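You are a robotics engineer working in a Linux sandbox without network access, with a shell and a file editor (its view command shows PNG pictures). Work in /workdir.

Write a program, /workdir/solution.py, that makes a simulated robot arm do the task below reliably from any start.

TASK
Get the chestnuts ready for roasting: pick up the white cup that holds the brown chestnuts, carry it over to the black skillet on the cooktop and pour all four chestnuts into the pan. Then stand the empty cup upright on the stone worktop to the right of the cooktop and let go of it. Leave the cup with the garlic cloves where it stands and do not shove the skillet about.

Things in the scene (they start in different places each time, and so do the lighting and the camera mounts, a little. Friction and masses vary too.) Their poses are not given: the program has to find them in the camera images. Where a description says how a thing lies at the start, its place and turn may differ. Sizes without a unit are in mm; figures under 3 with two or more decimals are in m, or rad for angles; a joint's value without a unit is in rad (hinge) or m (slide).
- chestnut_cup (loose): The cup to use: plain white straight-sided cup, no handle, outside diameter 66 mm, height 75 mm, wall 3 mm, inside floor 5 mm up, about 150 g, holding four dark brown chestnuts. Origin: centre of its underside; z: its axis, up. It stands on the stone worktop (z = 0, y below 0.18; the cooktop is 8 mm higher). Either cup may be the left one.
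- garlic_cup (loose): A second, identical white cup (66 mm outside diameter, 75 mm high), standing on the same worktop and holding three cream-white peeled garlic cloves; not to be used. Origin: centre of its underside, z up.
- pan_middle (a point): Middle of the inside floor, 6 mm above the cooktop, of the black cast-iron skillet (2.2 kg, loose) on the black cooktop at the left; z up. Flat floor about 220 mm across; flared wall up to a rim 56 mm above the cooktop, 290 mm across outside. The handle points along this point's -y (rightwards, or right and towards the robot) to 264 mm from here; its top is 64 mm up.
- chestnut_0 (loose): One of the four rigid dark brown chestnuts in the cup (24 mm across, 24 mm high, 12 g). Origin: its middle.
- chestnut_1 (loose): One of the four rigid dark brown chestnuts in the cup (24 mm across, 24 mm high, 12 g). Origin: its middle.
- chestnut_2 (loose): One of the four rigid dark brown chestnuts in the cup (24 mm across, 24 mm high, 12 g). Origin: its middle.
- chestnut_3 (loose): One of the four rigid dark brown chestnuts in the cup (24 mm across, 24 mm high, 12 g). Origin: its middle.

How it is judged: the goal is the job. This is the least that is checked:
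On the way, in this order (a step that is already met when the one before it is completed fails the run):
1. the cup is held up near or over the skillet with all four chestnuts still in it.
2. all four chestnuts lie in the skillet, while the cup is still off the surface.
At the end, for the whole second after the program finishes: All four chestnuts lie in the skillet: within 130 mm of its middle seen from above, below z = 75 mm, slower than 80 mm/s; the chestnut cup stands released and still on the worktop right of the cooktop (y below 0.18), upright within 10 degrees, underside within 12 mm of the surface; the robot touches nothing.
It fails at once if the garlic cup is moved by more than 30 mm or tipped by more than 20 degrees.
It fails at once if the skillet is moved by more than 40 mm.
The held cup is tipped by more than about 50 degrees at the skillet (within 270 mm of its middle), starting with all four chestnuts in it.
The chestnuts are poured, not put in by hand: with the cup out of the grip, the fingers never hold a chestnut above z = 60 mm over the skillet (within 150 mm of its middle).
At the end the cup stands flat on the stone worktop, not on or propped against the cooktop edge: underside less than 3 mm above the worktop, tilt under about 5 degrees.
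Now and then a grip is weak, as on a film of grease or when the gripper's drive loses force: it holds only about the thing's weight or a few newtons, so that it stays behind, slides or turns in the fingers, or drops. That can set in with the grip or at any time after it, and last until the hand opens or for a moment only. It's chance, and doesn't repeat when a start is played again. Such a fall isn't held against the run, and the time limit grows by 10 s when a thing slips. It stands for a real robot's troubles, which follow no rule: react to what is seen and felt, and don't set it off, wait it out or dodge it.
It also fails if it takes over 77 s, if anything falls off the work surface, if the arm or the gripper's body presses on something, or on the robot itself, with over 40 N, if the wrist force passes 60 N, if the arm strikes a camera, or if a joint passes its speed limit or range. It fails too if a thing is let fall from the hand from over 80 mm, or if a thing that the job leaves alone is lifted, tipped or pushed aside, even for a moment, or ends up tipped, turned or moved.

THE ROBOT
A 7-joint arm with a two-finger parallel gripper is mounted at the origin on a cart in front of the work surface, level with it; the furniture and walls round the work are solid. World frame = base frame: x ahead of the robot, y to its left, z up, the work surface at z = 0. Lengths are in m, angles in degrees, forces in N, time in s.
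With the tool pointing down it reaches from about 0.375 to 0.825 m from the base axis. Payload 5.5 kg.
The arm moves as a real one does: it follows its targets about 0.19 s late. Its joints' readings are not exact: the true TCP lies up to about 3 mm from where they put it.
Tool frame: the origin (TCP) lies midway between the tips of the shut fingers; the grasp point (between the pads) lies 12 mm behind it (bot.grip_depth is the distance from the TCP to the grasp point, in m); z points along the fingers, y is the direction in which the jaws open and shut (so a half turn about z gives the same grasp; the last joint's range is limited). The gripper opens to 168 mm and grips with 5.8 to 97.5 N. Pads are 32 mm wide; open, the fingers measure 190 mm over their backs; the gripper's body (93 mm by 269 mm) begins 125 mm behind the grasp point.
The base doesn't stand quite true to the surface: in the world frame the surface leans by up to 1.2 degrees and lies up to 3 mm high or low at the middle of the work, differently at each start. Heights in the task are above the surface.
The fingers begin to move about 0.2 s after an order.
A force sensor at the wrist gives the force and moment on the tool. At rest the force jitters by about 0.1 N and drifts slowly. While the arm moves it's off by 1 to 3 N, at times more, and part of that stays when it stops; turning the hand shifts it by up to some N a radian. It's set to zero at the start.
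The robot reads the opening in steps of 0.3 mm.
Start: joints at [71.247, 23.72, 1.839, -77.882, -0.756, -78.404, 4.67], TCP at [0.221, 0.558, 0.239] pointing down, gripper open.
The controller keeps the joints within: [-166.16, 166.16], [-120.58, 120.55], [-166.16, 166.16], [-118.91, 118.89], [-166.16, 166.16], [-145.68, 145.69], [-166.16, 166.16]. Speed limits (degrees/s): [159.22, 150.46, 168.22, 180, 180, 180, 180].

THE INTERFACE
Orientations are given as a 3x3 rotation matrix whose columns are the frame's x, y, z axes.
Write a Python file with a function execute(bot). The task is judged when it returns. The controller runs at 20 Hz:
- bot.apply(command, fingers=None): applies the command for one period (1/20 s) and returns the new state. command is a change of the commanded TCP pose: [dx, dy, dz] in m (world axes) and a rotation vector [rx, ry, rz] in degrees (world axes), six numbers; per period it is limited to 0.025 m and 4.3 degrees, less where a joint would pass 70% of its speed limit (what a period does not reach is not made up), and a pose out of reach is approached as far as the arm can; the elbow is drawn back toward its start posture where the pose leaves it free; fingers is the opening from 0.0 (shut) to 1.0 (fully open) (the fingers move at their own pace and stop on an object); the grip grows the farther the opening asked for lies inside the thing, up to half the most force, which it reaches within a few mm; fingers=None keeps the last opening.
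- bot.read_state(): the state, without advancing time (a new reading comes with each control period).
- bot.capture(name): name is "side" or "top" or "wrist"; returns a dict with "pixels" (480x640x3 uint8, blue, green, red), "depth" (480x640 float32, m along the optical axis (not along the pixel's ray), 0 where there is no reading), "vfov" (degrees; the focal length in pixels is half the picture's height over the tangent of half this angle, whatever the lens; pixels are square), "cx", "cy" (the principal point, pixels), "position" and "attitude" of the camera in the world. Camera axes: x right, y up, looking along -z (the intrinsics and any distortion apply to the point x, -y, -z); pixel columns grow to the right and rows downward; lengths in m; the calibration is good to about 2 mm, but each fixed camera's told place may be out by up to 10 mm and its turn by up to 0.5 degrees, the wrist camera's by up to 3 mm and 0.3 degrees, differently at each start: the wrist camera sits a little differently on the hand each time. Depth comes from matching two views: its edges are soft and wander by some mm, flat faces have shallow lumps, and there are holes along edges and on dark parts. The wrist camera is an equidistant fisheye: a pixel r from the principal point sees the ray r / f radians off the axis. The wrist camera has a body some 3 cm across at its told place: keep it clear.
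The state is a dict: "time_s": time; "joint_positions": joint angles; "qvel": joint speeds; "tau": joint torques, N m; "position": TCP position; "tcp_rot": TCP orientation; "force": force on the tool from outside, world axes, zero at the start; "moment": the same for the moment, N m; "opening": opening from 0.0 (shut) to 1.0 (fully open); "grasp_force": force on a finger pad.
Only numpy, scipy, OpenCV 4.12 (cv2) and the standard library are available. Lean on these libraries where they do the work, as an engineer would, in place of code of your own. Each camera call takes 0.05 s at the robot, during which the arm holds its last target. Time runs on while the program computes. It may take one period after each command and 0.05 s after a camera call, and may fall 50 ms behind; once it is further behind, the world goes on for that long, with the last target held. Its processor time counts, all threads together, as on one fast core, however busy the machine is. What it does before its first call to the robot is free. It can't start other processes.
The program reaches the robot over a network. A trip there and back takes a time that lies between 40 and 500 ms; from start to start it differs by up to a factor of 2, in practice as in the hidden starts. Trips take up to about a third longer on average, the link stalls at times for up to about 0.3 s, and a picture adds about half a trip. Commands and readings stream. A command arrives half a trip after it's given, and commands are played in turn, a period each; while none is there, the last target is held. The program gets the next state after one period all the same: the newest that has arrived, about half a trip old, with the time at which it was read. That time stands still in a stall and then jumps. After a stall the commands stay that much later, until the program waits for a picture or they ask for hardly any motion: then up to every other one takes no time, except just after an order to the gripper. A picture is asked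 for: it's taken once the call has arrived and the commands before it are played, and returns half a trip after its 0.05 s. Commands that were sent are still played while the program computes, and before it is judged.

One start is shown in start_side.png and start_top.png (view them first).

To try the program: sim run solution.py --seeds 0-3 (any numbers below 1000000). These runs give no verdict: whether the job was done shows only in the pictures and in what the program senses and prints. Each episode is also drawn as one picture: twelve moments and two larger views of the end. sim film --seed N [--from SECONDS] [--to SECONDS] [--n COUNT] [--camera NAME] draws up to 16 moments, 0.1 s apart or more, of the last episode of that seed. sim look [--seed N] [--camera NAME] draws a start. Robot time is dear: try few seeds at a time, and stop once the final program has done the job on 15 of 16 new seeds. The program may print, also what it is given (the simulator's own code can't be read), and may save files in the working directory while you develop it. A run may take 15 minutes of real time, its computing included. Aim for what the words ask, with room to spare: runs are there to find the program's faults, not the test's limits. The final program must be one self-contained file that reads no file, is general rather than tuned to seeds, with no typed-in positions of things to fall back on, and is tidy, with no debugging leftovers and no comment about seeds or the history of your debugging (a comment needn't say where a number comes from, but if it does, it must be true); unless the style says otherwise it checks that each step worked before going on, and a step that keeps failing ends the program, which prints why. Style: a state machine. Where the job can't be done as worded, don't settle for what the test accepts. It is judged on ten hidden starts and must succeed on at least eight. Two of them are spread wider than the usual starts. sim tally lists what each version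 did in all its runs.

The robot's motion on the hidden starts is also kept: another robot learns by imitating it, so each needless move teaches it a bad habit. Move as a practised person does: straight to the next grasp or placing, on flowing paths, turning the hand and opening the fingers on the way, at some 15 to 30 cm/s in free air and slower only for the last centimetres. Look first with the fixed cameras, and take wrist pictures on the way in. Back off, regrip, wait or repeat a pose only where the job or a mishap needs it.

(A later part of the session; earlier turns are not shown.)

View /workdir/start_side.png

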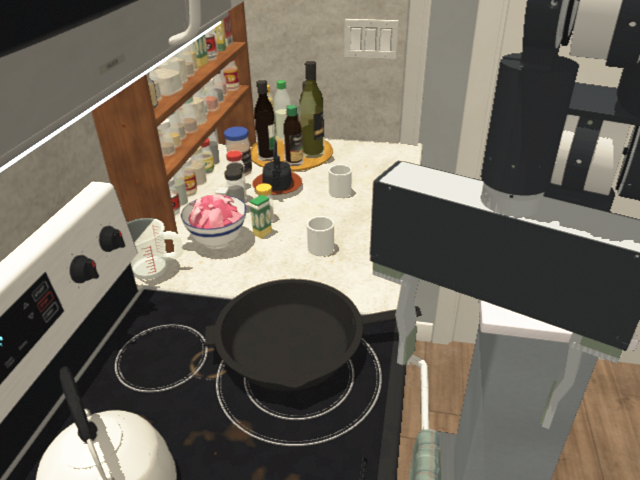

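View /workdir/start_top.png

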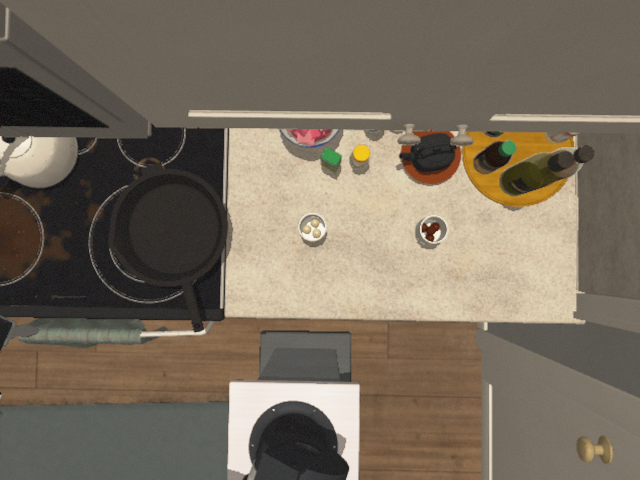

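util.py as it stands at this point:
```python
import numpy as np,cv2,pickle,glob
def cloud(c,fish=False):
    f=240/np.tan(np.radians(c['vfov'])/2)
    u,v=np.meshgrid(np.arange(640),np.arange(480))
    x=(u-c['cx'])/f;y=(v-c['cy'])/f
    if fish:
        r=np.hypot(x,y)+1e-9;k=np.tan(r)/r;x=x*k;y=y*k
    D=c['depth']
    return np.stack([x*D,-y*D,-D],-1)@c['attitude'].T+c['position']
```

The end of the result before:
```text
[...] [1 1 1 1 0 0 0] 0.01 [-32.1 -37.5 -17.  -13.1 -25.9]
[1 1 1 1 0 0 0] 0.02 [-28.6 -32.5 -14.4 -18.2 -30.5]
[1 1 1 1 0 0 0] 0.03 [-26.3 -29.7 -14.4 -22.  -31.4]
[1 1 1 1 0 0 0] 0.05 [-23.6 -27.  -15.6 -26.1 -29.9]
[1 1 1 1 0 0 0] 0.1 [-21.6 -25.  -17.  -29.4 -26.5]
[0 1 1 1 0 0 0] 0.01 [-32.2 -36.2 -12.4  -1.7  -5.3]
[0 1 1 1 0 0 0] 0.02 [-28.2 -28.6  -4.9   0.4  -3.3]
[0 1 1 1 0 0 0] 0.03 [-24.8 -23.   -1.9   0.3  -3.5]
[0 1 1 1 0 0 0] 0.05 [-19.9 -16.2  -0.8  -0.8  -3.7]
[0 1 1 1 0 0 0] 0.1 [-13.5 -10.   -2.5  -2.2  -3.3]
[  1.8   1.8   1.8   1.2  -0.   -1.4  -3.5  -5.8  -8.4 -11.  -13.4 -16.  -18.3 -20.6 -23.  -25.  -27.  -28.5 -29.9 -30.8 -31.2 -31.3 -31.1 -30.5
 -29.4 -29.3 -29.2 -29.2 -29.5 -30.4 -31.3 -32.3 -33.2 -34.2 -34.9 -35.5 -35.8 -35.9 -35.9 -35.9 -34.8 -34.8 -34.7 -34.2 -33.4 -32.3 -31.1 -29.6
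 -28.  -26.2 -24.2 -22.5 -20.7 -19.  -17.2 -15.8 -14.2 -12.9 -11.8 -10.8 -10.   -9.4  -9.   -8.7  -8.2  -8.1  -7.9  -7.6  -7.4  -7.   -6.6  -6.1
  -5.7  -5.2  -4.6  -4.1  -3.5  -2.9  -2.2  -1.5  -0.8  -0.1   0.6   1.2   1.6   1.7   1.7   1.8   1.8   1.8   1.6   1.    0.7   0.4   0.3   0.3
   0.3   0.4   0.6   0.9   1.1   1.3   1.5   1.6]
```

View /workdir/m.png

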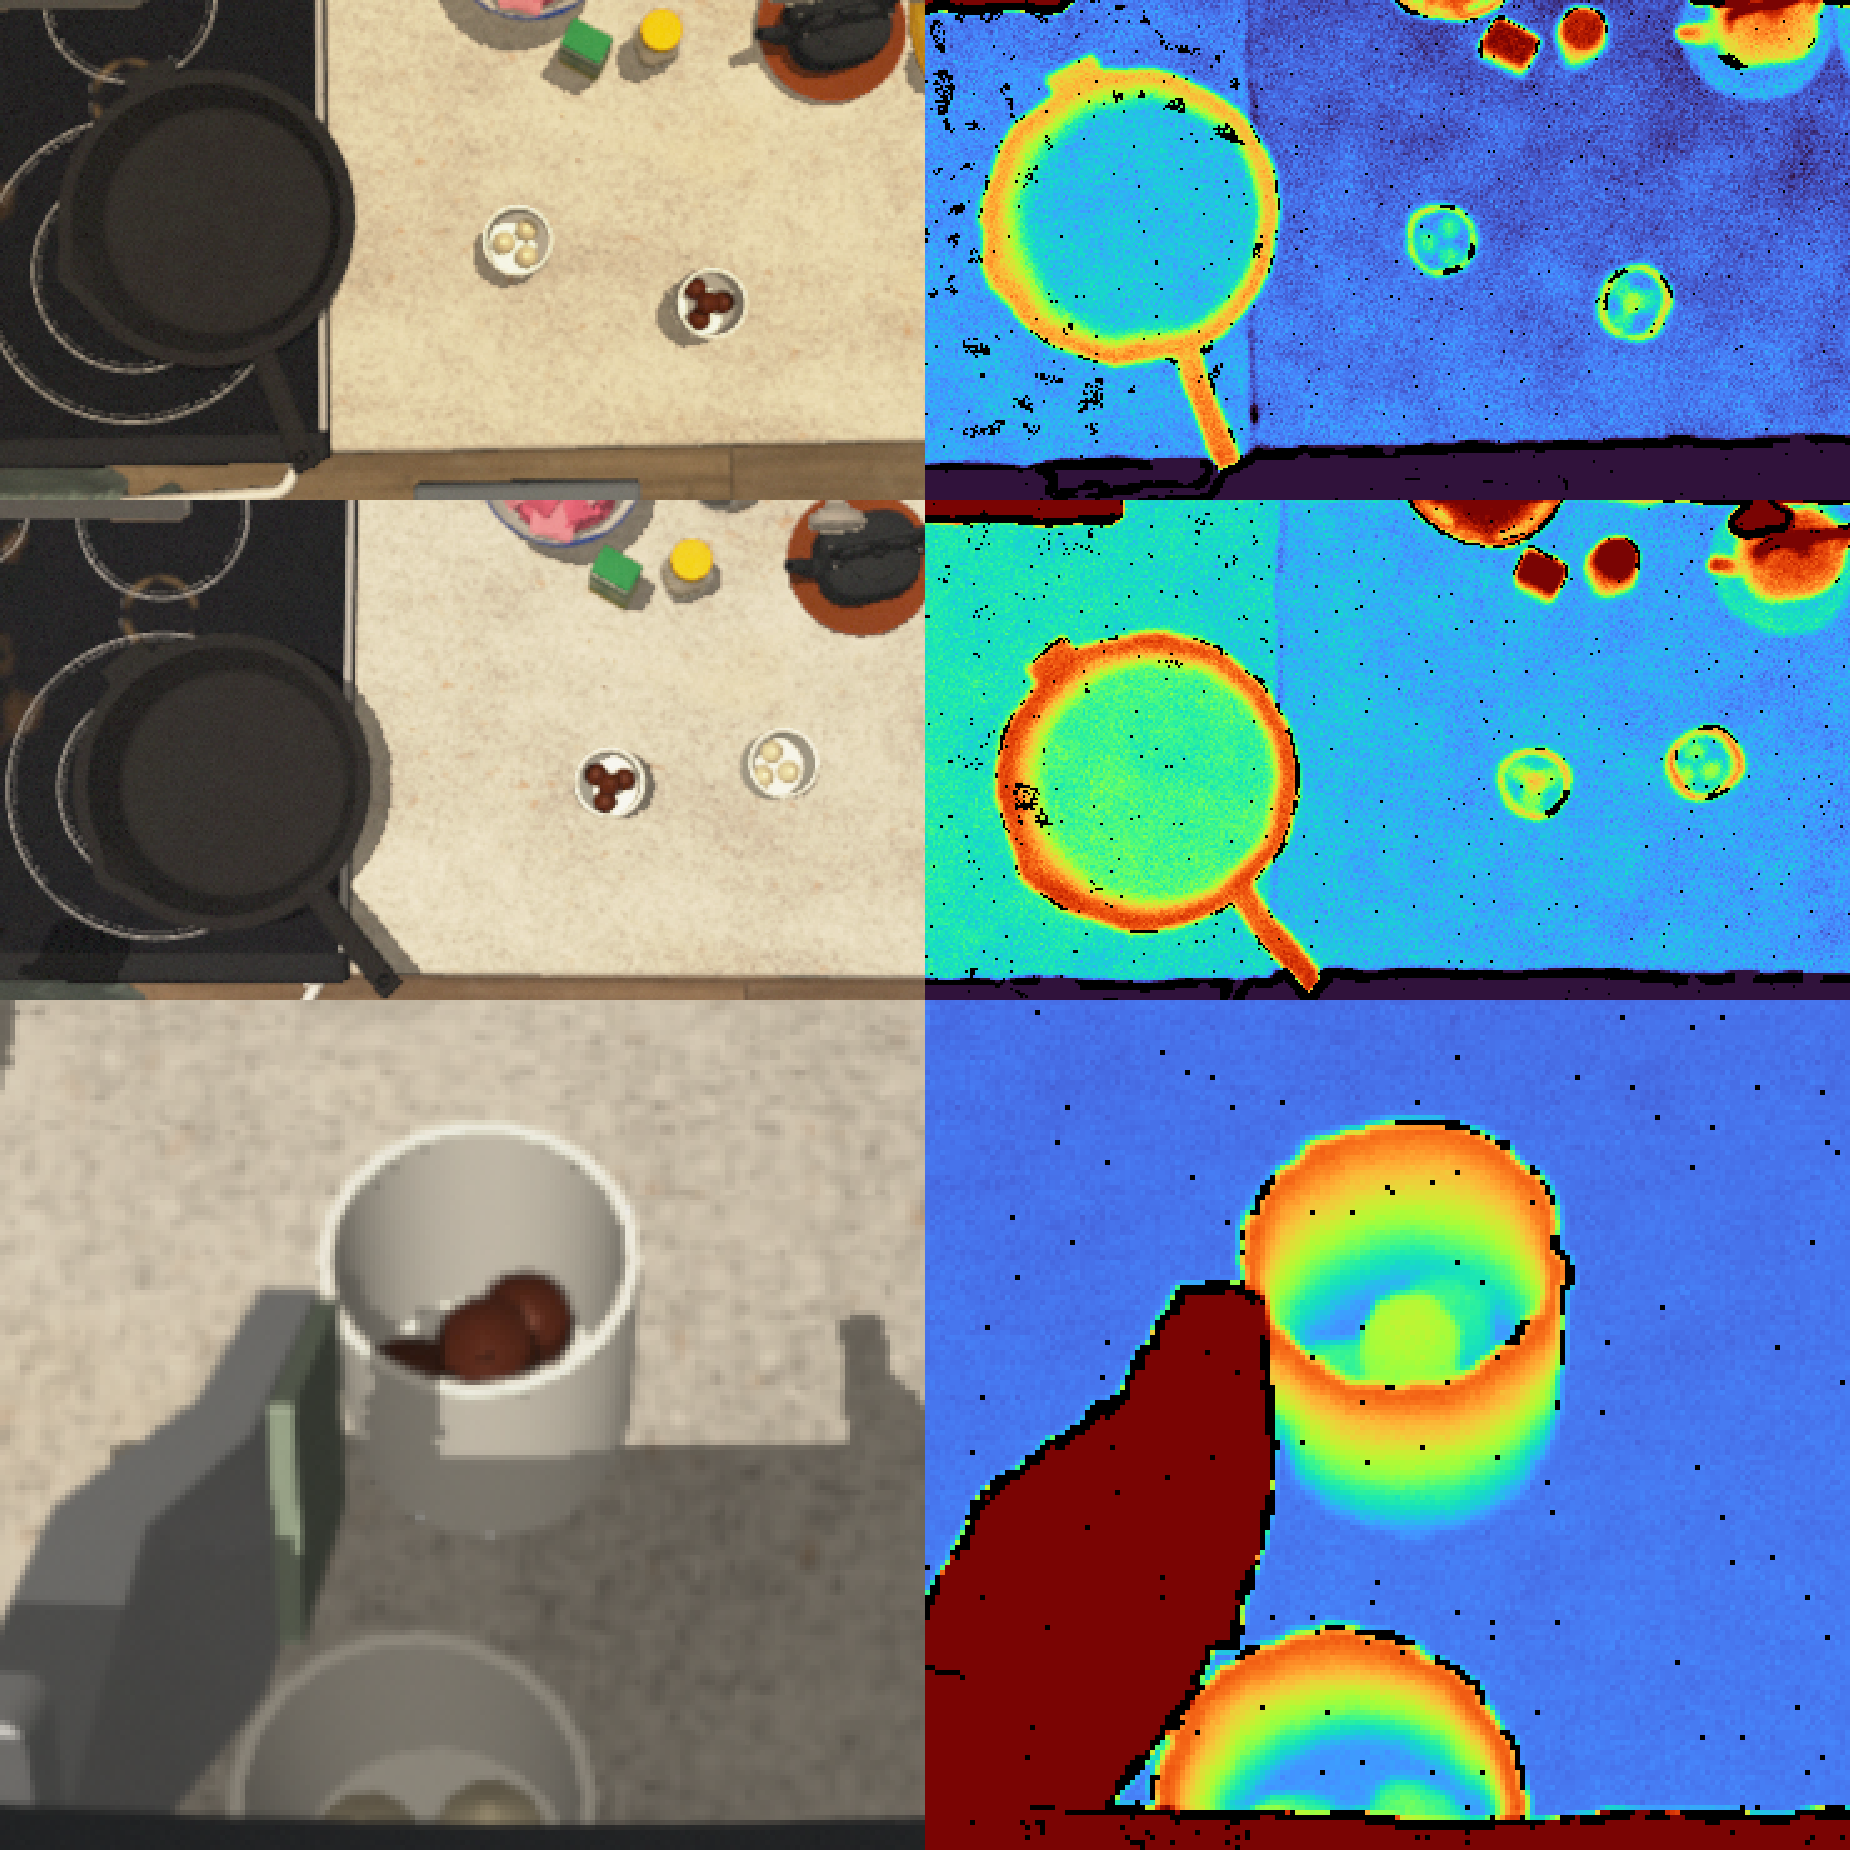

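```bash
cd /workdir; cat > solution.py <<'E'
"""Pour the chestnuts from their cup into the skillet and stand the cup back on the worktop.

The cup is taken at its waist with the hand leaning to one side, and is tipped about the jaw
axis so that the hand swings over it to the other side.  Each move is chosen from a family of
candidates by running a model of the arm through the point cloud of the kitchen.

Poses are 4x4 matrices in the surface frame (the world frame, levelled on the worktop) unless
named otherwise.  The cup's frame has its origin on the axis at the height of the grip, z towards
the mouth and x towards the side that the chestnuts leave by.  Units: m, degrees, N, s.
"""
from collections import Counter, namedtuple
from itertools import product

import cv2
import numpy as np
from scipy import ndimage
from scipy.optimize import least_squares
from scipy.spatial import cKDTree
from scipy.spatial.transform import Rotation

# ---------------------------------------------------------------- the things
CUP_RADIUS, CUP_HEIGHT, CUP_WALL, CUP_FLOOR = 0.033, 0.075, 0.003, 0.005
WAIST = 0.032                   # height of the grip on the cup, close to its centre of mass
MOUTH = CUP_HEIGHT - WAIST
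PAN_RADIUS, PAN_RIM, PAN_FLOOR = 0.145, 0.064, 0.014
STONE_LEFT_EDGE = 0.18

# ---------------------------------------------------------------- the robot
PERIOD = 0.05
STROKE = 0.168
JAWS_OPEN, JAWS_SHUT = 0.096, 0.045
JOINT_RANGE = np.radians([166.1, 120.5, 166.1, 118.8, 166.1, 145.6, 166.1])
JOINT_AXES = np.array([[0, 0, 1], [0, 1, 0], [0, 0, 1], [0, -1, 0], [0, 0, 1], [0, -1, 0], [0, 0, 1.0]])
LINKS = np.array([[0, 0, 0], [0, 0.0998, 0.335], [0, 0, 0], [0, 0, 0.472], [0, -0.0827, 0],
                  [0, 0, 0.4137], [0, -0.0598, 0], [0, 0, 0.4443]])     # fitted to joint readings
ELBOW_PULL = 0.2                # rate, per second, at which the controller draws joint 3 back
JOINT_SPEED = np.radians(90)

# Spheres (x, y, z, radius) that cover the hand, in the tool frame, and the wrist and forearm,
# in the frame of joint 5 moved to the wrist.  Those of the arm include some extra margin.
HAND_SPHERES = np.array(
    [(0, y, z, 0.04) for y in np.linspace(-0.105, 0.105, 5) for z in (-0.175, -0.235)]
    + [(x, y, -0.147, 0.012) for x in (-0.025, 0.025) for y in np.linspace(-0.125, 0.125, 9)]
    + [(-0.052, 0, -0.15, 0.018), (0.08, -0.017, -0.239, 0.025), (0, 0, -0.3, 0.04), (0, 0, -0.36, 0.04)])
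ARM_SPHERES = np.array([(0, y, 0, 0.08) for y in (-0.055, 0, 0.055)]
                       + [(0, 0, z, 0.08) for z in (-0.12, -0.19, -0.26)])
CUP_SPHERES = np.array([(0.022 * np.cos(a), 0.022 * np.sin(a), z, 0.013)
                        for a in np.arange(6) * np.pi / 3 for z in (0.011 - WAIST, MOUTH - 0.011)])

# ---------------------------------------------------------------- the moves
FREE, NEAR, CREEP = 0.28, 0.16, 0.05        # speeds of the hand
TURN, TIP, TRICKLE = 78.0, 60.0, 35.0       # its turning speeds
STAND_OFF = 0.11                # distance from the grip at which the wrist camera takes over
TEST_LIFT = 0.04                # lift after which the hold on the cup is checked
CARRY_HEIGHT = WAIST + 0.105
HOVER = 0.03                    # gap under the cup before it is set down
POUR_ANGLE, STEEP_ANGLE = 114.0, 130.0
WANTED_CLEARANCE = 0.025
WANTED_JOINT_MARGIN = np.radians(10)
TIME_LIMIT, SLIP_ALLOWANCE = 77.0, 10.0
MAX_VISITS = 5

Waypoint = namedtuple("Waypoint", "pose speed turn", defaults=(FREE, TURN))
Option = namedtuple("Option", "waypoints cost choice")
Plan = namedtuple("Plan", "points times choice")


class JobFailed(Exception):
    pass


# ================================================================ geometry
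def rigid(position=(0, 0, 0), rotation=np.eye(3)):
    pose = np.eye(4)
    pose[:3, :3], pose[:3, 3] = rotation, position
    return pose


def transform(pose, points):
    return points @ pose[:3, :3].T + pose[:3, 3]


def untransform(pose, points):
    return (points - pose[:3, 3]) @ pose[:3, :3]


def shifted(pose, offset):
    return rigid(offset) @ pose


def raised(pose, height):
    return shifted(pose, (0, 0, height))


def backed_off(hand, distance):
    return hand @ rigid((0, 0, -distance))


def direction(heading):
    return np.array([np.cos(np.radians(heading)), np.sin(np.radians(heading))])


def bearing(vector):
    return np.degrees(np.arctan2(vector[1], vector[0]))


def angle_between(a, b):
    return np.degrees(np.arctan2(np.linalg.norm(np.cross(a, b)), np.dot(a, b)))


def tilt_of(cup):
    return angle_between(cup[:3, 2], (0, 0, 1))


def cup_pose(xy, z, heading, tip=0.0):
    return rigid((*xy, z), Rotation.from_euler("ZY", (heading, tip), degrees=True).as_matrix())


def frame_about(origin, axis, towards):
    """Pose with z along `axis` and x as near to `towards` as that allows."""
    z = axis / np.linalg.norm(axis)
    y = np.cross(z, towards)
    y /= np.linalg.norm(y)
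    return rigid(origin, np.column_stack([np.cross(y, z), y, z]))


def underside_height(cup):
    """Height of the cup's lowest point."""
    up = cup[2, 2]
    return cup[2, 3] + min(-WAIST * up, MOUTH * up) - CUP_RADIUS * np.sqrt(max(0.0, 1 - up * up))


TOOL_DOWN = np.diag([1.0, -1.0, -1.0])


def to_coordinates(poses):
    """Hand poses as (x, y, z, heading, roll, pitch); headings wrap where the last joint ends."""
    flat = poses.reshape(-1, 4, 4)
    angles = Rotation.from_matrix(flat[:, :3, :3] @ TOOL_DOWN).as_euler("ZXY", degrees=True)
    radial = bearing(flat[:, :2, 3].T)
    angles[:, 0] = radial + (angles[:, 0] - radial + 180) % 360 - 180
    return np.hstack([flat[:, :3, 3], angles]).reshape(poses.shape[:-2] + (6,))


def to_poses(coordinates):
    flat = coordinates.reshape(-1, 6)
    poses = np.tile(np.eye(4), (len(flat), 1, 1))
    poses[:, :3, :3] = Rotation.from_euler("ZXY", flat[:, 3:], degrees=True).as_matrix() @ TOOL_DOWN
    poses[:, :3, 3] = flat[:, :3]
    return poses.reshape(coordinates.shape[:-1] + (4, 4))


# ================================================================ arm model
def forward(joints):
    """For a batch of joint vectors: TCP poses, Jacobians and wrist frames, in the world."""
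    count = len(joints)
    turns = Rotation.from_rotvec((joints[:, :, None] * JOINT_AXES).reshape(-1, 3)).as_matrix()
    turns = turns.reshape(count, 7, 3, 3)
    frame = np.tile(np.eye(4), (count, 1, 1))
    origins, axes = np.empty((2, count, 7, 3))
    for i in range(7):
        frame[:, :3, 3] += frame[:, :3, :3] @ LINKS[i]
        if i == 5:
            wrist = frame.copy()
        frame[:, :3, :3] = frame[:, :3, :3] @ turns[:, i]
        origins[:, i], axes[:, i] = frame[:, :3, 3], frame[:, :3, :3] @ JOINT_AXES[i]
    tool = frame @ rigid(LINKS[7], np.diag([-1.0, -1.0, 1.0]))
    jacobian = np.concatenate([np.cross(axes, tool[:, None, :3, 3] - origins), axes], axis=2)
    return tool, jacobian.transpose(0, 2, 1), wrist


def track(joints, targets, elbow_error):
    """Move a batch of joint vectors to nearby world poses the way the controller does."""
    drift = np.zeros_like(joints)
    drift[:, 2] = elbow_error
    for _ in range(2):
        tool, jacobian, _ = forward(joints)
        turn = Rotation.from_matrix(targets[:, :3, :3] @ tool[:, :3, :3].transpose(0, 2, 1)).as_rotvec()
        error = np.hstack([targets[:, :3, 3] - tool[:, :3, 3], turn])[..., None] - jacobian @ drift[..., None]
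        transposed = jacobian.transpose(0, 2, 1)
        step = transposed @ np.linalg.solve(jacobian @ transposed + 1e-5 * np.eye(6), error)
        joints = joints + np.clip(step[..., 0] + drift, -0.6, 0.6)
        drift[:] = 0
    return joints


def hand_spheres(jaws):
    fingers = [(x, side * (jaws / 2 + 0.006 + bow), z, 0.008)
               for side in (-1, 1) for x in (-0.009, 0.009)
               for z, bow in ((-0.006, 0), (-0.028, 0), (-0.05, 0.002), (-0.075, 0.008), (-0.105, 0.008))]
    return np.vstack([HAND_SPHERES, fingers])


def place_spheres(poses, spheres):
    return spheres[:, :3] @ np.swapaxes(poses[..., :3, :3], -1, -2) + poses[..., None, :3, 3]


# ================================================================ perception
class View:
    """A picture with a 3D point for each pixel, in the world frame until it is `moved`."""

    def __init__(self, shot, fisheye=False, stride=1):
        self.focal = shot["depth"].shape[0] / 2 / np.tan(np.radians(shot["vfov"]) / 2)
        self.centre = np.array([shot["cx"], shot["cy"]])
        self.camera = rigid(shot["position"], shot["attitude"])
        self.colour = shot["pixels"][::stride, ::stride].astype(np.float32)
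        depth = np.ascontiguousarray(shot["depth"][::stride, ::stride])
        rows, columns = np.indices(depth.shape, dtype=np.float32) * stride
        x, y = (columns - shot["cx"]) / self.focal, (shot["cy"] - rows) / self.focal
        if fisheye:
            off_axis = np.hypot(x, y) + 1e-9
            x, y = np.array([x, y]) * np.tan(off_axis) / off_axis
        self.points = transform(self.camera, np.dstack([x * depth, y * depth, -depth]))
        self.valid = depth > 0
        spread = cv2.morphologyEx(cv2.medianBlur(depth, 3), cv2.MORPH_GRADIENT, np.ones((3, 3), np.uint8))
        self.solid = self.valid & (spread < 0.012 * stride * depth + 0.008)

    def moved(self, pose):
        self.points, self.camera = transform(pose, self.points), pose @ self.camera
        return self

    def brightness(self):
        return self.colour[..., 1]

    def brown(self, white):
        """Chestnut-coloured pixels, given the colour of the worktop under this light."""
        red, green = self.colour[..., 2] / white[2], self.colour[..., 1] / white[1]
        return (red > 1.22 * green + 0.015) & (green < 0.6)

    def stone(self):
        x, y, z = np.moveaxis(self.points, -1, 0)
        return self.solid & (np.abs(z) < 0.03) & (y < STONE_LEFT_EDGE) & (np.hypot(x, y) > 0.25)


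def fit_surface(points):
    """Pose of the plane that most of the points lie in; it keeps their x and y."""
    points = points[::max(1, len(points) // 2000)]
    middle = np.median(points, axis=0)
    design = np.column_stack([points[:, :2] - middle[:2], np.ones(len(points))])
    plane = np.array([0, 0, middle[2]])
    for tolerance in (0.015, 0.008, 0.004, 0.003):
        near = np.abs(design @ plane - points[:, 2]) < tolerance
        plane = np.linalg.lstsq(design[near], points[near, 2], rcond=None)[0]
    pose = frame_about((*middle[:2], plane[2]), np.array([-plane[0], -plane[1], 1]), (1, 0, 0))
    return pose @ rigid((-middle[0], -middle[1], 0))


def levelled(view):
    stone = view.points[view.stone()]
    if len(stone) < 500:
        raise JobFailed("a fixed camera does not see the worktop")
    return view.moved(np.linalg.inv(fit_surface(stone)))


class Chart:
    """Plan view of the arm's reach, drawn from the top camera."""
    CELL = 0.0025

    def __init__(self, view):
        self.view = view
        self.xy = np.dstack(np.meshgrid(np.arange(0.2, 0.85, self.CELL), np.arange(-0.7, 0.7, self.CELL),
                                        indexing="ij"))

    def draw(self, mask, height):
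        """The pixel mask as seen on the level plane at `height`."""
        rays = untransform(self.view.camera, np.dstack([self.xy, np.full(self.xy.shape[:2], height)]))
        pixels = self.view.centre + self.view.focal * rays[..., :2] / rays[..., 2:] * (-1, 1)
        return cv2.remap(mask.astype(np.float32), pixels.astype(np.float32), None, cv2.INTER_LINEAR)

    def ring_mean(self, image, inner, outer):
        reach = int(outer / self.CELL) + 1
        radius = np.hypot(*np.mgrid[-reach:reach + 1, -reach:reach + 1]) * self.CELL
        ring = ((radius >= inner) & (radius <= outer)).astype(np.float32)
        return cv2.filter2D(image, -1, ring / ring.sum(), borderType=cv2.BORDER_CONSTANT)

    def peaks(self, score, least):
        """Cells of the score's separate maxima, best first."""
        cells = np.argwhere((score == ndimage.maximum_filter(score, 25)) & (score > least))
        return sorted(map(tuple, cells), key=lambda cell: -score[cell])


def thinned(points, cell=0.008):
    keys = np.round(points / cell).astype(np.int64) @ (1, 1 << 12, 1 << 24)
    return points[np.unique(keys, return_index=True)[1]]


class Kitchen:
    """What the fixed cameras show at the start: the skillet, the cups, obstacles and free stone."""

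    def __init__(self, top, side, robot_centres):
        top, side = levelled(top), levelled(side)
        chart = Chart(top)
        height = np.where(top.valid, top.points[..., 2], np.nan)
        white = np.median(top.colour[top.stone()], axis=0)
        self.pan = self.find_pan(chart, height, white)
        self.cup, others = self.find_cups(chart, height, white)

        flat = chart.draw(cv2.medianBlur((np.abs(height) < 0.012).astype(np.uint8), 3), 0.0) > 0.5
        flat |= np.linalg.norm(chart.xy - self.cup, axis=2) < 2 * CUP_RADIUS
        flat &= chart.xy[..., 1] < STONE_LEFT_EDGE
        room = cv2.distanceTransform(flat.astype(np.uint8), cv2.DIST_L2, 5) * chart.CELL
        self.spots = chart.xy[::8, ::8][room[::8, ::8] > CUP_RADIUS + 0.05]

        low = top.points[top.solid & (height > 0.027)]
        low = low[(np.linalg.norm(low[:, :2] - self.cup, axis=1) > CUP_RADIUS + 0.025) | (low[:, 2] > 0.1)]
        seen = thinned(np.vstack([low, side.points[side.solid & (side.points[..., 2] > 0.15)]]))
        seen = seen[(seen[:, 0] > 0.25) & (seen[:, 0] < 1.0) & (seen[:, 2] < 1.0)]
        seen = seen[(cKDTree(robot_centres).query(seen, distance_upper_bound=0.2)[0] > 0.13) | (seen[:, 2] < 0.1)]
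        neighbour = cKDTree(seen).query(seen, [6], distance_upper_bound=0.03)[0][:, 0]
        rims = [(*(centre + CUP_RADIUS * direction(a)), z)       # too thin to show at full height in depth
                for centre in others for a in range(0, 360, 12) for z in (0.03, 0.045, 0.06, CUP_HEIGHT)]
        self.obstacles = cKDTree(np.vstack([seen[neighbour < 0.018], np.reshape(rims, (-1, 3))]))

    @staticmethod
    def find_pan(chart, height, white):
        dark = chart.view.brightness() < 0.55 * white[1]
        rim = chart.draw((height > 0.04) & (height < 0.09) & dark, PAN_RIM)
        score = (chart.ring_mean(rim, PAN_RADIUS - 0.018, PAN_RADIUS) - chart.ring_mean(rim, 0, 0.1)
                 - chart.ring_mean(rim, PAN_RADIUS + 0.003, PAN_RADIUS + 0.02))
        found = chart.peaks(score, 0.35)
        if not found:
            raise JobFailed("the top camera shows no skillet")
        return chart.xy[found[0]].copy()

    @staticmethod
    def find_cups(chart, height, white):
        """Middle of the cup with the most brown in it, and of the other cup."""
        view = chart.view
        pale = (view.brightness() > 0.4 * white[1]) & (np.ptp(view.colour / white, axis=2) < 0.4)
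        wall = chart.draw((height > 0.018) & (height < 0.09) & pale, 0.06)
        tall = chart.draw(height > 0.085, 0.06)
        score = (chart.ring_mean(wall, CUP_RADIUS - 0.006, CUP_RADIUS + 0.001)
                 - chart.ring_mean(wall, CUP_RADIUS + 0.008, CUP_RADIUS + 0.016)
                 - 2 * chart.ring_mean(tall, 0, CUP_RADIUS))
        score[chart.xy[..., 1] > STONE_LEFT_EDGE] = 0
        cups = chart.peaks(score, 0.25)[:2]
        brown = chart.ring_mean(chart.draw(view.brown(white), 0.03), 0, CUP_RADIUS - CUP_WALL)
        cups.sort(key=lambda cell: -brown[cell])
        if not cups or brown[cups[0]] < 0.08:
            raise JobFailed("the top camera shows no cup with chestnuts")
        return chart.xy[cups[0]].copy(), [chart.xy[cell] for cell in cups[1:]]

    def shift(self, offset):
        """Take out the top camera's error, once the wrist camera has shown it."""
        self.pan, self.cup, self.spots = self.pan + offset, self.cup + offset, self.spots + offset
        self.obstacles = cKDTree(self.obstacles.data + (*offset, 0))

    def distance(self, points, limit=0.11):
        return np.minimum(self.obstacles.query(points, distance_upper_bound=limit)[0], limit)


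def cup_misfit(cup, points, eye):
    """Distance of each point from the part of the cup that faces the camera at `eye`."""
    local, eye = untransform(cup, points), untransform(cup, eye)
    radius, z = np.hypot(local[:, 0], local[:, 1]), local[:, 2]
    outside = np.sum(local[:, :2] * (eye[:2] - local[:, :2]), axis=1) > 0
    wall = np.hypot(radius - np.where(outside, CUP_RADIUS, CUP_RADIUS - CUP_WALL), z - np.clip(z, -WAIST, MOUTH))
    floor = CUP_FLOOR - WAIST if eye[2] > 0 else -WAIST
    disc = np.hypot(np.maximum(radius - CUP_RADIUS, 0), z - floor)
    rim = np.hypot(radius - np.clip(radius, CUP_RADIUS - CUP_WALL, CUP_RADIUS), z - MOUTH)
    return np.minimum(np.minimum(wall, disc), rim)


def fit_cup(points, eye, guesses):
    """Pose of the cup among the points, refined from the likeliest guesses, or None."""
    if len(points) < 120:
        return None
    points = points[np.linspace(0, len(points) - 1, min(len(points), 350)).astype(int)]

    def nudged(guess, x):
        return guess @ rigid(x[:3], cv2.Rodrigues(np.array([x[3], x[4], 0]) / CUP_RADIUS)[0])

    best, best_share = None, 0.6
    for pose in sorted(guesses, key=lambda g: np.minimum(cup_misfit(g, points, eye), 0.015).sum())[:6]:
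        for scale in (0.006, 0.0015):
            fit = least_squares(lambda x: cup_misfit(nudged(pose, x), points, eye), np.zeros(5),
                                loss="cauchy", f_scale=scale, x_scale=0.01, ftol=1e-3, max_nfev=20)
            pose = nudged(pose, fit.x)
        share = np.mean(fit.fun < 0.0025)
        if share > best_share:
            best, best_share = pose, share
        if best_share > 0.9:
            break
    return best


def guesses_around(points):
    """Cup poses in many attitudes, at the middle of a cluster of points."""
    middle = (points.min(axis=0) + points.max(axis=0)) / 2
    attitudes = [(0, 0), (0, 180)] + list(product(range(0, 360, 30), (45, 90, 135)))
    return [cup_pose(middle[:2], middle[2] - 0.005, heading, tip) for heading, tip in attitudes]


# ================================================================ motion
class Arm:
    """Plans and plays hand paths."""

    def __init__(self, bot):
        self.bot = bot
        self.state = bot.read_state()
        self.surface = np.eye(4)            # surface frame in the world
        self.command = self.measured()      # in the world
        self.elbow_rest = self.joints()[2]
        self.jaws = self.gap()

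    def measured(self):
        return rigid(self.state["position"], self.state["tcp_rot"])

    def joints(self):
        return np.radians(self.state["joint_positions"])

    def gap(self):
        return self.state["opening"] * STROKE

    def hand(self):
        return np.linalg.inv(self.surface) @ self.command

    def sphere_centres(self):
        tool, _, wrist = forward(self.joints()[None])
        return np.vstack([place_spheres(tool[0], hand_spheres(self.gap())), place_spheres(wrist[0], ARM_SPHERES)])

    def step(self, target):
        turn = Rotation.from_matrix(target[:3, :3] @ self.command[:3, :3].T).as_rotvec(degrees=True)
        move = target[:3, 3] - self.command[:3, 3]
        self.state = self.bot.apply(np.concatenate([move, turn]), self.jaws / STROKE)
        self.command = target

    def wait(self, seconds, until=lambda: False):
        """Hold still; True as soon as `until` holds."""
        for _ in range(round(seconds / PERIOD)):
            self.step(self.command)
            if until():
                return True
        return False

    def settle(self):
        """Let the arm come to rest, and take up its real pose if it fell short of the commands."""
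        self.wait(0.4)
        self.wait(2.0, lambda: np.abs(self.state["qvel"]).max() < 0.6)
        self.command = self.measured()

    def lay_out(self, paths):
        """Cut each path into the same number of short steps: coordinates, and the time of each step."""
        keys = to_coordinates(np.array([[self.hand()] + [w.pose for w in path] for path in paths]))
        points, times = [keys[:, :1]], []
        for i in range(1, keys.shape[1]):
            change = keys[:, i] - keys[:, i - 1]
            length, angle = np.linalg.norm(change[:, :3], axis=1), np.linalg.norm(change[:, 3:], axis=1)
            steps = int(max(length.max() / 0.04, angle.max() / 12)) + 1
            points.append(keys[:, i - 1, None] + change[:, None] * np.arange(1, steps + 1)[:, None] / steps)
            duration = np.maximum(length / [p[i - 1].speed for p in paths], angle / [p[i - 1].turn for p in paths])
            times.append(np.repeat(duration[:, None] / steps, steps, axis=1))
        return np.concatenate(points, axis=1), np.concatenate(times, axis=1)

    def plan(self, options, kitchen, grip=None, least_clearance=0.0):
        """The cheapest option that keeps within the joints' ranges and off the obstacles, or None."""
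        points, times = self.lay_out([option.waypoints for option in options])
        hands = to_poses(points)
        targets = self.surface @ hands
        joints = [np.tile(self.joints(), (len(options), 1))]
        for i in range(hands.shape[1]):
            pull = ELBOW_PULL * times[:, i - 1] if i else 0.0
            joints.append(track(joints[-1], targets[:, i], pull * (self.elbow_rest - joints[-1][:, 2])))
        joints = np.stack(joints[1:], axis=1)
        times = np.maximum(times, np.abs(np.diff(joints, axis=1)).max(axis=2) / JOINT_SPEED)
        joints, hands, targets = joints[:, 1:], hands[:, 1:], targets[:, 1:]

        tool, _, wrist = forward(joints.reshape(-1, 7))
        missed = np.abs(tool.reshape(targets.shape) - targets).max(axis=(1, 2, 3))
        margin = np.minimum((JOINT_RANGE - np.abs(joints)).min(axis=(1, 2)),
                            np.abs(joints[..., [3, 5]]).min(axis=(1, 2)) - np.radians(15))
        cost = np.array([option.cost for option in options]) + times.sum(axis=1)
        cost += 4 * np.maximum(1 - margin / WANTED_JOINT_MARGIN, 0) ** 2
        cost[(missed > 0.01) | (margin < np.radians(1))] = np.inf

        spheres = hand_spheres(JAWS_OPEN if grip is None else 2 * CUP_RADIUS)
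        if grip is not None:
            spheres = np.vstack([spheres, np.column_stack([transform(grip, CUP_SPHERES[:, :3]), CUP_SPHERES[:, 3]])])
        radii = np.concatenate([ARM_SPHERES[:, 3], spheres[:, 3]])
        bulky = slice(len(ARM_SPHERES) + len(HAND_SPHERES))
        wrists = np.linalg.inv(self.surface) @ wrist.reshape(hands.shape)
        best, best_cost = None, np.inf
        for i in np.argsort(cost):
            if cost[i] >= best_cost:
                break
            centres = np.hstack([place_spheres(wrists[i], ARM_SPHERES), place_spheres(hands[i], spheres)])
            clearance = np.minimum((kitchen.distance(centres) - radii).min(axis=1),
                                   (centres[:, bulky, 2] - radii[bulky]).min(axis=1) - PAN_FLOOR)
            total = cost[i] + 4 * np.sum(np.maximum(1 - clearance / WANTED_CLEARANCE, 0) ** 2)
            if clearance.min() > least_clearance and total < best_cost:
                best, best_cost = Plan(points[i], times[i], options[i].choice), total
        return best

    def play(self, plan, stop=lambda: False):
        """Follow a plan with its corners and ends rounded; False if `stop` cut it short."""
        clock = np.concatenate([[0], np.cumsum(plan.times)])
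        window = np.hanning(int(np.clip(clock[-1] * 0.6 / PERIOD, 7, 12)))
        ticks = np.arange(-len(window), clock[-1] / PERIOD + len(window)) * PERIOD
        samples = np.column_stack([np.convolve(np.interp(ticks, clock, column), window / window.sum(), "valid")
                                   for column in plan.points.T])
        for target in self.surface @ to_poses(samples[3:]):
            self.step(target)
            if stop():
                return False
        return True

    def move(self, waypoints, stop=lambda: False):
        """Play a short path that needs no choosing."""
        points, times = self.lay_out([waypoints])
        return self.play(Plan(points[0], times[0], None), stop)


# ================================================================ the job
class Job:
    """State machine: each state is a method that returns the next state, or None at the end."""

    def __init__(self, bot):
        self.bot = bot
        self.arm = Arm(bot)
        self.kitchen = None
        self.mount = None           # wrist camera in the tool frame
        self.white = None           # colour of the worktop in the wrist camera
        self.cup = None             # where the cup was last known to be
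        self.grasp_pose = None      # the hand in the cup's frame, as chosen for the next grasp
        self.grip = None            # the cup in the tool frame, while it is held
        self.pour_plan = None
        self.aligned = False
        self.poured = False
        self.slipped = False

    def run(self):
        visits = Counter()
        state = self.survey
        while state is not None:
            name = state.__name__
            visits[name] += 1
            if visits[name] > MAX_VISITS:
                raise JobFailed(f"the step '{name}' keeps failing")
            if self.arm.state["time_s"] > TIME_LIMIT + SLIP_ALLOWANCE * self.slipped:
                raise JobFailed(f"out of time before the step '{name}'")
            print(f"{self.arm.state['time_s']:5.1f} s  {name}")
            state = state()

    # ------------------------------------------------------------ senses
    def look(self, level_near=None):
        """Wrist picture, the hand's pose in it, and its pixels that show neither robot nor worktop."""
        view = View(self.bot.capture("wrist"), fisheye=True, stride=2)
        if level_near is not None:
            stone = view.stone() & (np.linalg.norm(view.points[..., :2] - level_near, axis=2) < 0.2)
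            if stone.sum() > 4000:
                self.arm.surface = fit_surface(view.points[stone])
                self.white = np.median(view.colour[stone], axis=0)
        view.moved(np.linalg.inv(self.arm.surface))
        hand = view.camera @ np.linalg.inv(self.mount)
        x, y, z = np.moveaxis(untransform(hand, view.points), -1, 0)
        past_pad = np.abs(y) - self.arm.gap() / 2
        robot = (z < -0.09) | ((z < 0.008) & (np.abs(x) < 0.024) & (past_pad > -0.005) & (past_pad < 0.028))
        robot &= np.abs(x) < 0.06
        return view, hand, view.solid & ~robot & (view.points[..., 2] > 0.005)

    def cup_pixels(self, view, things):
        return things & ~view.brown(self.white) & (view.brightness() > 0.27 * self.white[1])

    def see_cup(self, view, things, guess, reach):
        """Pose of the cup if it is within `reach` of the guess."""
        points = view.points[self.cup_pixels(view, things)]
        points = points[np.linalg.norm(points - guess[:3, 3], axis=1) < 0.056 + reach]
        points = points[self.kitchen.distance(points, 0.02) > 0.012]
        cup = fit_cup(points, view.camera[:3, 3], [guess])
        if cup is None and len(points):
            cup = fit_cup(points, view.camera[:3, 3], guesses_around(points))
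        return cup

    def chestnuts_in(self, view, cup):
        local = untransform(cup, view.points[view.valid & view.brown(self.white)])
        inside = (np.hypot(local[:, 0], local[:, 1]) < CUP_RADIUS - 0.002) & (np.abs(local[:, 2] - 0.007) < 0.04)
        return inside.sum() > 15

    def cup_lost(self):
        return self.arm.gap() < 2 * CUP_RADIUS - 0.01

    def pressing(self, limit):
        """A test of whether the wrist force has since changed by more than `limit`."""
        before = self.arm.state["force"]
        return lambda: np.linalg.norm(self.arm.state["force"] - before) > limit

    def check_grip(self, level_near=None):
        """Update the cup's pose in the hand.  Returns the picture and whether the cup has shifted,
        or None for the picture if the cup is gone."""
        view, hand, things = self.look(level_near)
        cup = self.see_cup(view, things, hand @ self.grip, 0.05)
        if cup is None or self.cup_lost():
            return None, True
        self.cup = frame_about(cup[:3, 3], cup[:3, 2], np.cross(cup[:3, 2], hand[:3, 1]))
        grip = np.linalg.inv(hand) @ self.cup
        slide = np.linalg.norm(grip[:3, 3] - self.grip[:3, 3])
        turn = angle_between(grip[:3, 2], self.grip[:3, 2])
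        self.grip = grip
        moved = slide > 0.008 or turn > 8
        if moved:
            print(f"         the cup has slid {slide * 1000:.0f} mm and turned {turn:.0f} degrees in the fingers")
            self.slipped = True
        return view, moved

    def holding(self, cup):
        """Hand pose that puts the held cup at `cup`."""
        return cup @ np.linalg.inv(self.grip)

    def choose(self, options, what, **limits):
        plan = self.arm.plan(options, self.kitchen, self.grip, **limits)
        if plan is None:
            raise JobFailed(f"there is no clear way to {what}")
        return plan

    # ------------------------------------------------------------ states
    def survey(self):
        top, side = View(self.bot.capture("top")), View(self.bot.capture("side"), stride=2)
        wrist = self.bot.capture("wrist")
        self.mount = np.linalg.inv(self.arm.measured()) @ rigid(wrist["position"], wrist["attitude"])
        self.kitchen = Kitchen(top, side, self.arm.sphere_centres())
        self.cup = cup_pose(self.kitchen.cup, WAIST, 0)
        return self.approach

    def approach(self):
        """Choose a grasp and bring the open hand to its stand-off."""
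        options = []
        for heading, lean in product(range(-150, -29, 15), (45, 38, 52)):
            cup = frame_about(self.cup[:3, 3], self.cup[:3, 2], (*direction(heading), 0))
            grasp = rigid(rotation=Rotation.from_euler("y", -lean, degrees=True).as_matrix() @ TOOL_DOWN)
            grasp = grasp @ rigid((0, 0, self.bot.grip_depth))
            hand = cup @ grasp
            path = [Waypoint(backed_off(hand, STAND_OFF + 0.05)), Waypoint(backed_off(hand, STAND_OFF), NEAR),
                    Waypoint(hand, NEAR)]
            options.append(Option(path, abs(heading + 75) / 60 + abs(lean - 45) / 14, (cup, grasp)))
        plan = self.choose(options, "the cup")
        self.cup, self.grasp_pose = plan.choice
        last_leg = int(STAND_OFF / 0.04) + 1
        self.arm.jaws = JAWS_OPEN
        self.arm.play(Plan(plan.points[:-last_leg], plan.times[:-last_leg], None))
        return self.grasp

    def grasp(self):
        """Correct the cup's place with the wrist camera, move in and close the fingers."""
        view, _, things = self.look(level_near=self.cup[:2, 3])
        cup = self.see_cup(view, things, self.cup, 0.02)
        if cup is None:
            raise JobFailed("no cup")
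        print(cup[:3, 3] - self.cup[:3, 3], tilt_of(cup), self.chestnuts_in(view, cup))
        if not self.aligned:
            self.kitchen.shift(cup[:2, 3] - self.kitchen.cup)
            self.aligned = True
        self.cup[:2, 3] = cup[:2, 3]
        hand = self.cup @ self.grasp_pose
        self.arm.move([Waypoint(backed_off(hand, STAND_OFF - 0.03), NEAR), Waypoint(backed_off(hand, 0.015), NEAR),
                       Waypoint(hand, 1.5 * CREEP)], self.pressing(12))
        self.arm.jaws = JAWS_SHUT
        self.arm.wait(2.0, lambda: self.arm.state["grasp_force"] > 20)
        self.grip = np.linalg.inv(self.grasp_pose)
        return self.lift

    def lift(self):
        self.arm.move([Waypoint(raised(self.arm.hand(), TEST_LIFT), NEAR)])
        view, moved = self.check_grip()
        if view is None:
            raise JobFailed("lost")
        return self.pour

    def pour(self):
        """Carry the cup upright to the skillet and tip it there."""
        here = self.arm.hand() @ self.grip
        start, pan = here[:2, 3], self.kitchen.pan
        options = []
        for heading, inward, extra, run_up in product((-55, -70, -85), (0.01, 0.045), (0, 0.02), (0.07, 0.0)):
            ahead = direction(heading)
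            middle = pan - inward * direction(heading + 90)
            entry = middle + 0.07 * ahead
            climb = start + run_up * direction(bearing(entry - start))
            path = [Waypoint(self.holding(cup_pose(climb, CARRY_HEIGHT, bearing(here[:2, 0])))),
                    Waypoint(self.holding(cup_pose(entry, CARRY_HEIGHT, heading))),
                    Waypoint(self.holding(cup_pose(middle - 0.02 * ahead, 0.115 + extra, heading, 50)), FREE, TIP),
                    Waypoint(self.holding(cup_pose(middle - 0.045 * ahead, 0.1 + extra, heading, 82)), FREE, TIP),
                    Waypoint(self.holding(cup_pose(middle - 0.045 * ahead, 0.105 + extra, heading, POUR_ANGLE)),
                             FREE, TRICKLE)]
            options.append(Option(path, 15 * inward + 50 * extra - 3 * run_up, (heading, inward, extra, run_up)))
        plan = self.choose(options, "pour")
        print(plan.choice)
        if not self.arm.play(plan, self.cup_lost):
            raise JobFailed("lost")
        self.arm.wait(0.4)
        return self.check_pour

    def check_pour(self):
        view, moved = self.check_grip()
        if view is None:
            raise JobFailed("lost")
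        print("left in cup", self.chestnuts_in(view, self.cup))
        self.poured = True
        return self.carry_back

    def carry_back(self):
        """Right the cup on the way to a free spot on the stone, and hold it just above that."""
        here = self.arm.hand() @ self.grip
        start, facing = here[:2, 3], bearing(here[:2, 1]) - 90
        spots, remaining = [], self.kitchen.spots
        while len(remaining) and len(spots) < 5:
            spots.append(remaining[np.argmin(np.linalg.norm(remaining - start, axis=1))])
            remaining = remaining[np.linalg.norm(remaining - spots[-1], axis=1) > 0.05]
        options = []
        for spot, heading in product(spots + [self.kitchen.cup], range(-130, -39, 18)):
            path = [Waypoint(self.holding(cup_pose(start, CARRY_HEIGHT + 0.005, facing, 0.8 * tilt_of(here)))),
                    Waypoint(self.holding(cup_pose(spot + 0.03 * direction(bearing(start - spot)), CARRY_HEIGHT, heading))),
                    Waypoint(self.holding(cup_pose(spot, WAIST + HOVER, heading)), NEAR),
                    Waypoint(self.holding(cup_pose(spot, WAIST, heading)), NEAR)]
            options.append(Option(path, 0.0, (spot, heading)))
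        plan = self.choose(options, "a free spot")
        print(plan.choice)
        self.spot = plan.choice
        if not self.arm.play(Plan(plan.points[:-1], plan.times[:-1], None), self.cup_lost):
            raise JobFailed("lost")
        return self.set_down

    def set_down(self):
        spot, heading = self.spot
        view, moved = self.check_grip(level_near=spot)
        if view is None:
            raise JobFailed("lost")
        hand = self.holding(cup_pose(spot, WAIST, heading))
        self.arm.move([Waypoint(raised(hand, 0.008), NEAR), Waypoint(raised(hand, 0.002), CREEP)])
        touch = self.pressing(3)
        self.arm.move([Waypoint(raised(hand, -0.004), 0.004)], touch)
        print("touch", self.arm.hand()[2, 3] - hand[2, 3])
        self.cup = self.arm.hand() @ self.grip
        return self.release

    def release(self):
        self.arm.jaws = JAWS_OPEN
        self.arm.wait(2.0, lambda: self.arm.gap() > 2 * CUP_RADIUS + 0.012)
        self.grip = None
        self.arm.move([Waypoint(backed_off(self.arm.hand(), STAND_OFF + 0.02), NEAR)])
        view, _, things = self.look()
        cup = self.see_cup(view, things, self.cup, 0.03)
        print(cup[:3, 3], tilt_of(cup), underside_height(cup))
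        return None


def execute(bot):
    try:
        Job(bot).run()
    except JobFailed as reason:
        print(f"Stopped: {reason}.")
E
cat > wrap.py <<'E'

import pickle as _pk, time as _tm
_execute = execute
class _Rec:
    def __init__(s,b): s.b=b; s.grip_depth=b.grip_depth; s.log=[]; s.shots=[]; s.first=b.read_state(); s.f=None
    def read_state(s): return s.b.read_state()
    def apply(s,c,f=None):
        f=INJECT(s,f)
        st=s.b.apply(c,f); s.log.append((st,np.array(c),f)); return st
    def capture(s,n):
        c=s.b.capture(n); s.shots.append((n,c,s.b.read_state(),len(s.log))); return c
def INJECT(s,f): return f
def execute(bot):
    r=_Rec(bot)
    try: _execute(r)
    finally:
        fn='data/r_%d.pkl'%int(_tm.time()*10%1e7); print(fn)
        _pk.dump((r.first,r.log,r.shots),open(fn,'wb'))
E
cat > t1.py <<'E'
from util import *
import solution as S,time
np.set_printoptions(precision=3,suppress=True,linewidth=150)
class B:
    grip_depth=.0115
    def __init__(s,d):s.d=d
    def read_state(s):return s.d['s']
    def capture(s,n):return s.d[n]
    def apply(s,c,f):return s.d['s']
for f in sorted(glob.glob('data/p_*')):
    j=S.Job(B(pickle.load(open(f,'rb'))));t=time.process_time();j.survey();t1=time.process_time();j.approach()
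    print(j.kitchen.pan,j.kitchen.cup,j.kitchen.obstacles.n,len(j.kitchen.spots),S.bearing(j.cup[:2,0]),t1-t,time.process_time()-t1)
E
OMP_NUM_THREADS=1 python3 t1.py
```

```text
[0.535 0.295] [ 0.438 -0.18 ] 20214 207 -135.0 0.5889288209999999 0.14013198300000007
[0.503 0.295] [ 0.498 -0.075] 18770 219 -119.99999999999999 0.460340489 0.08869306000000021
```

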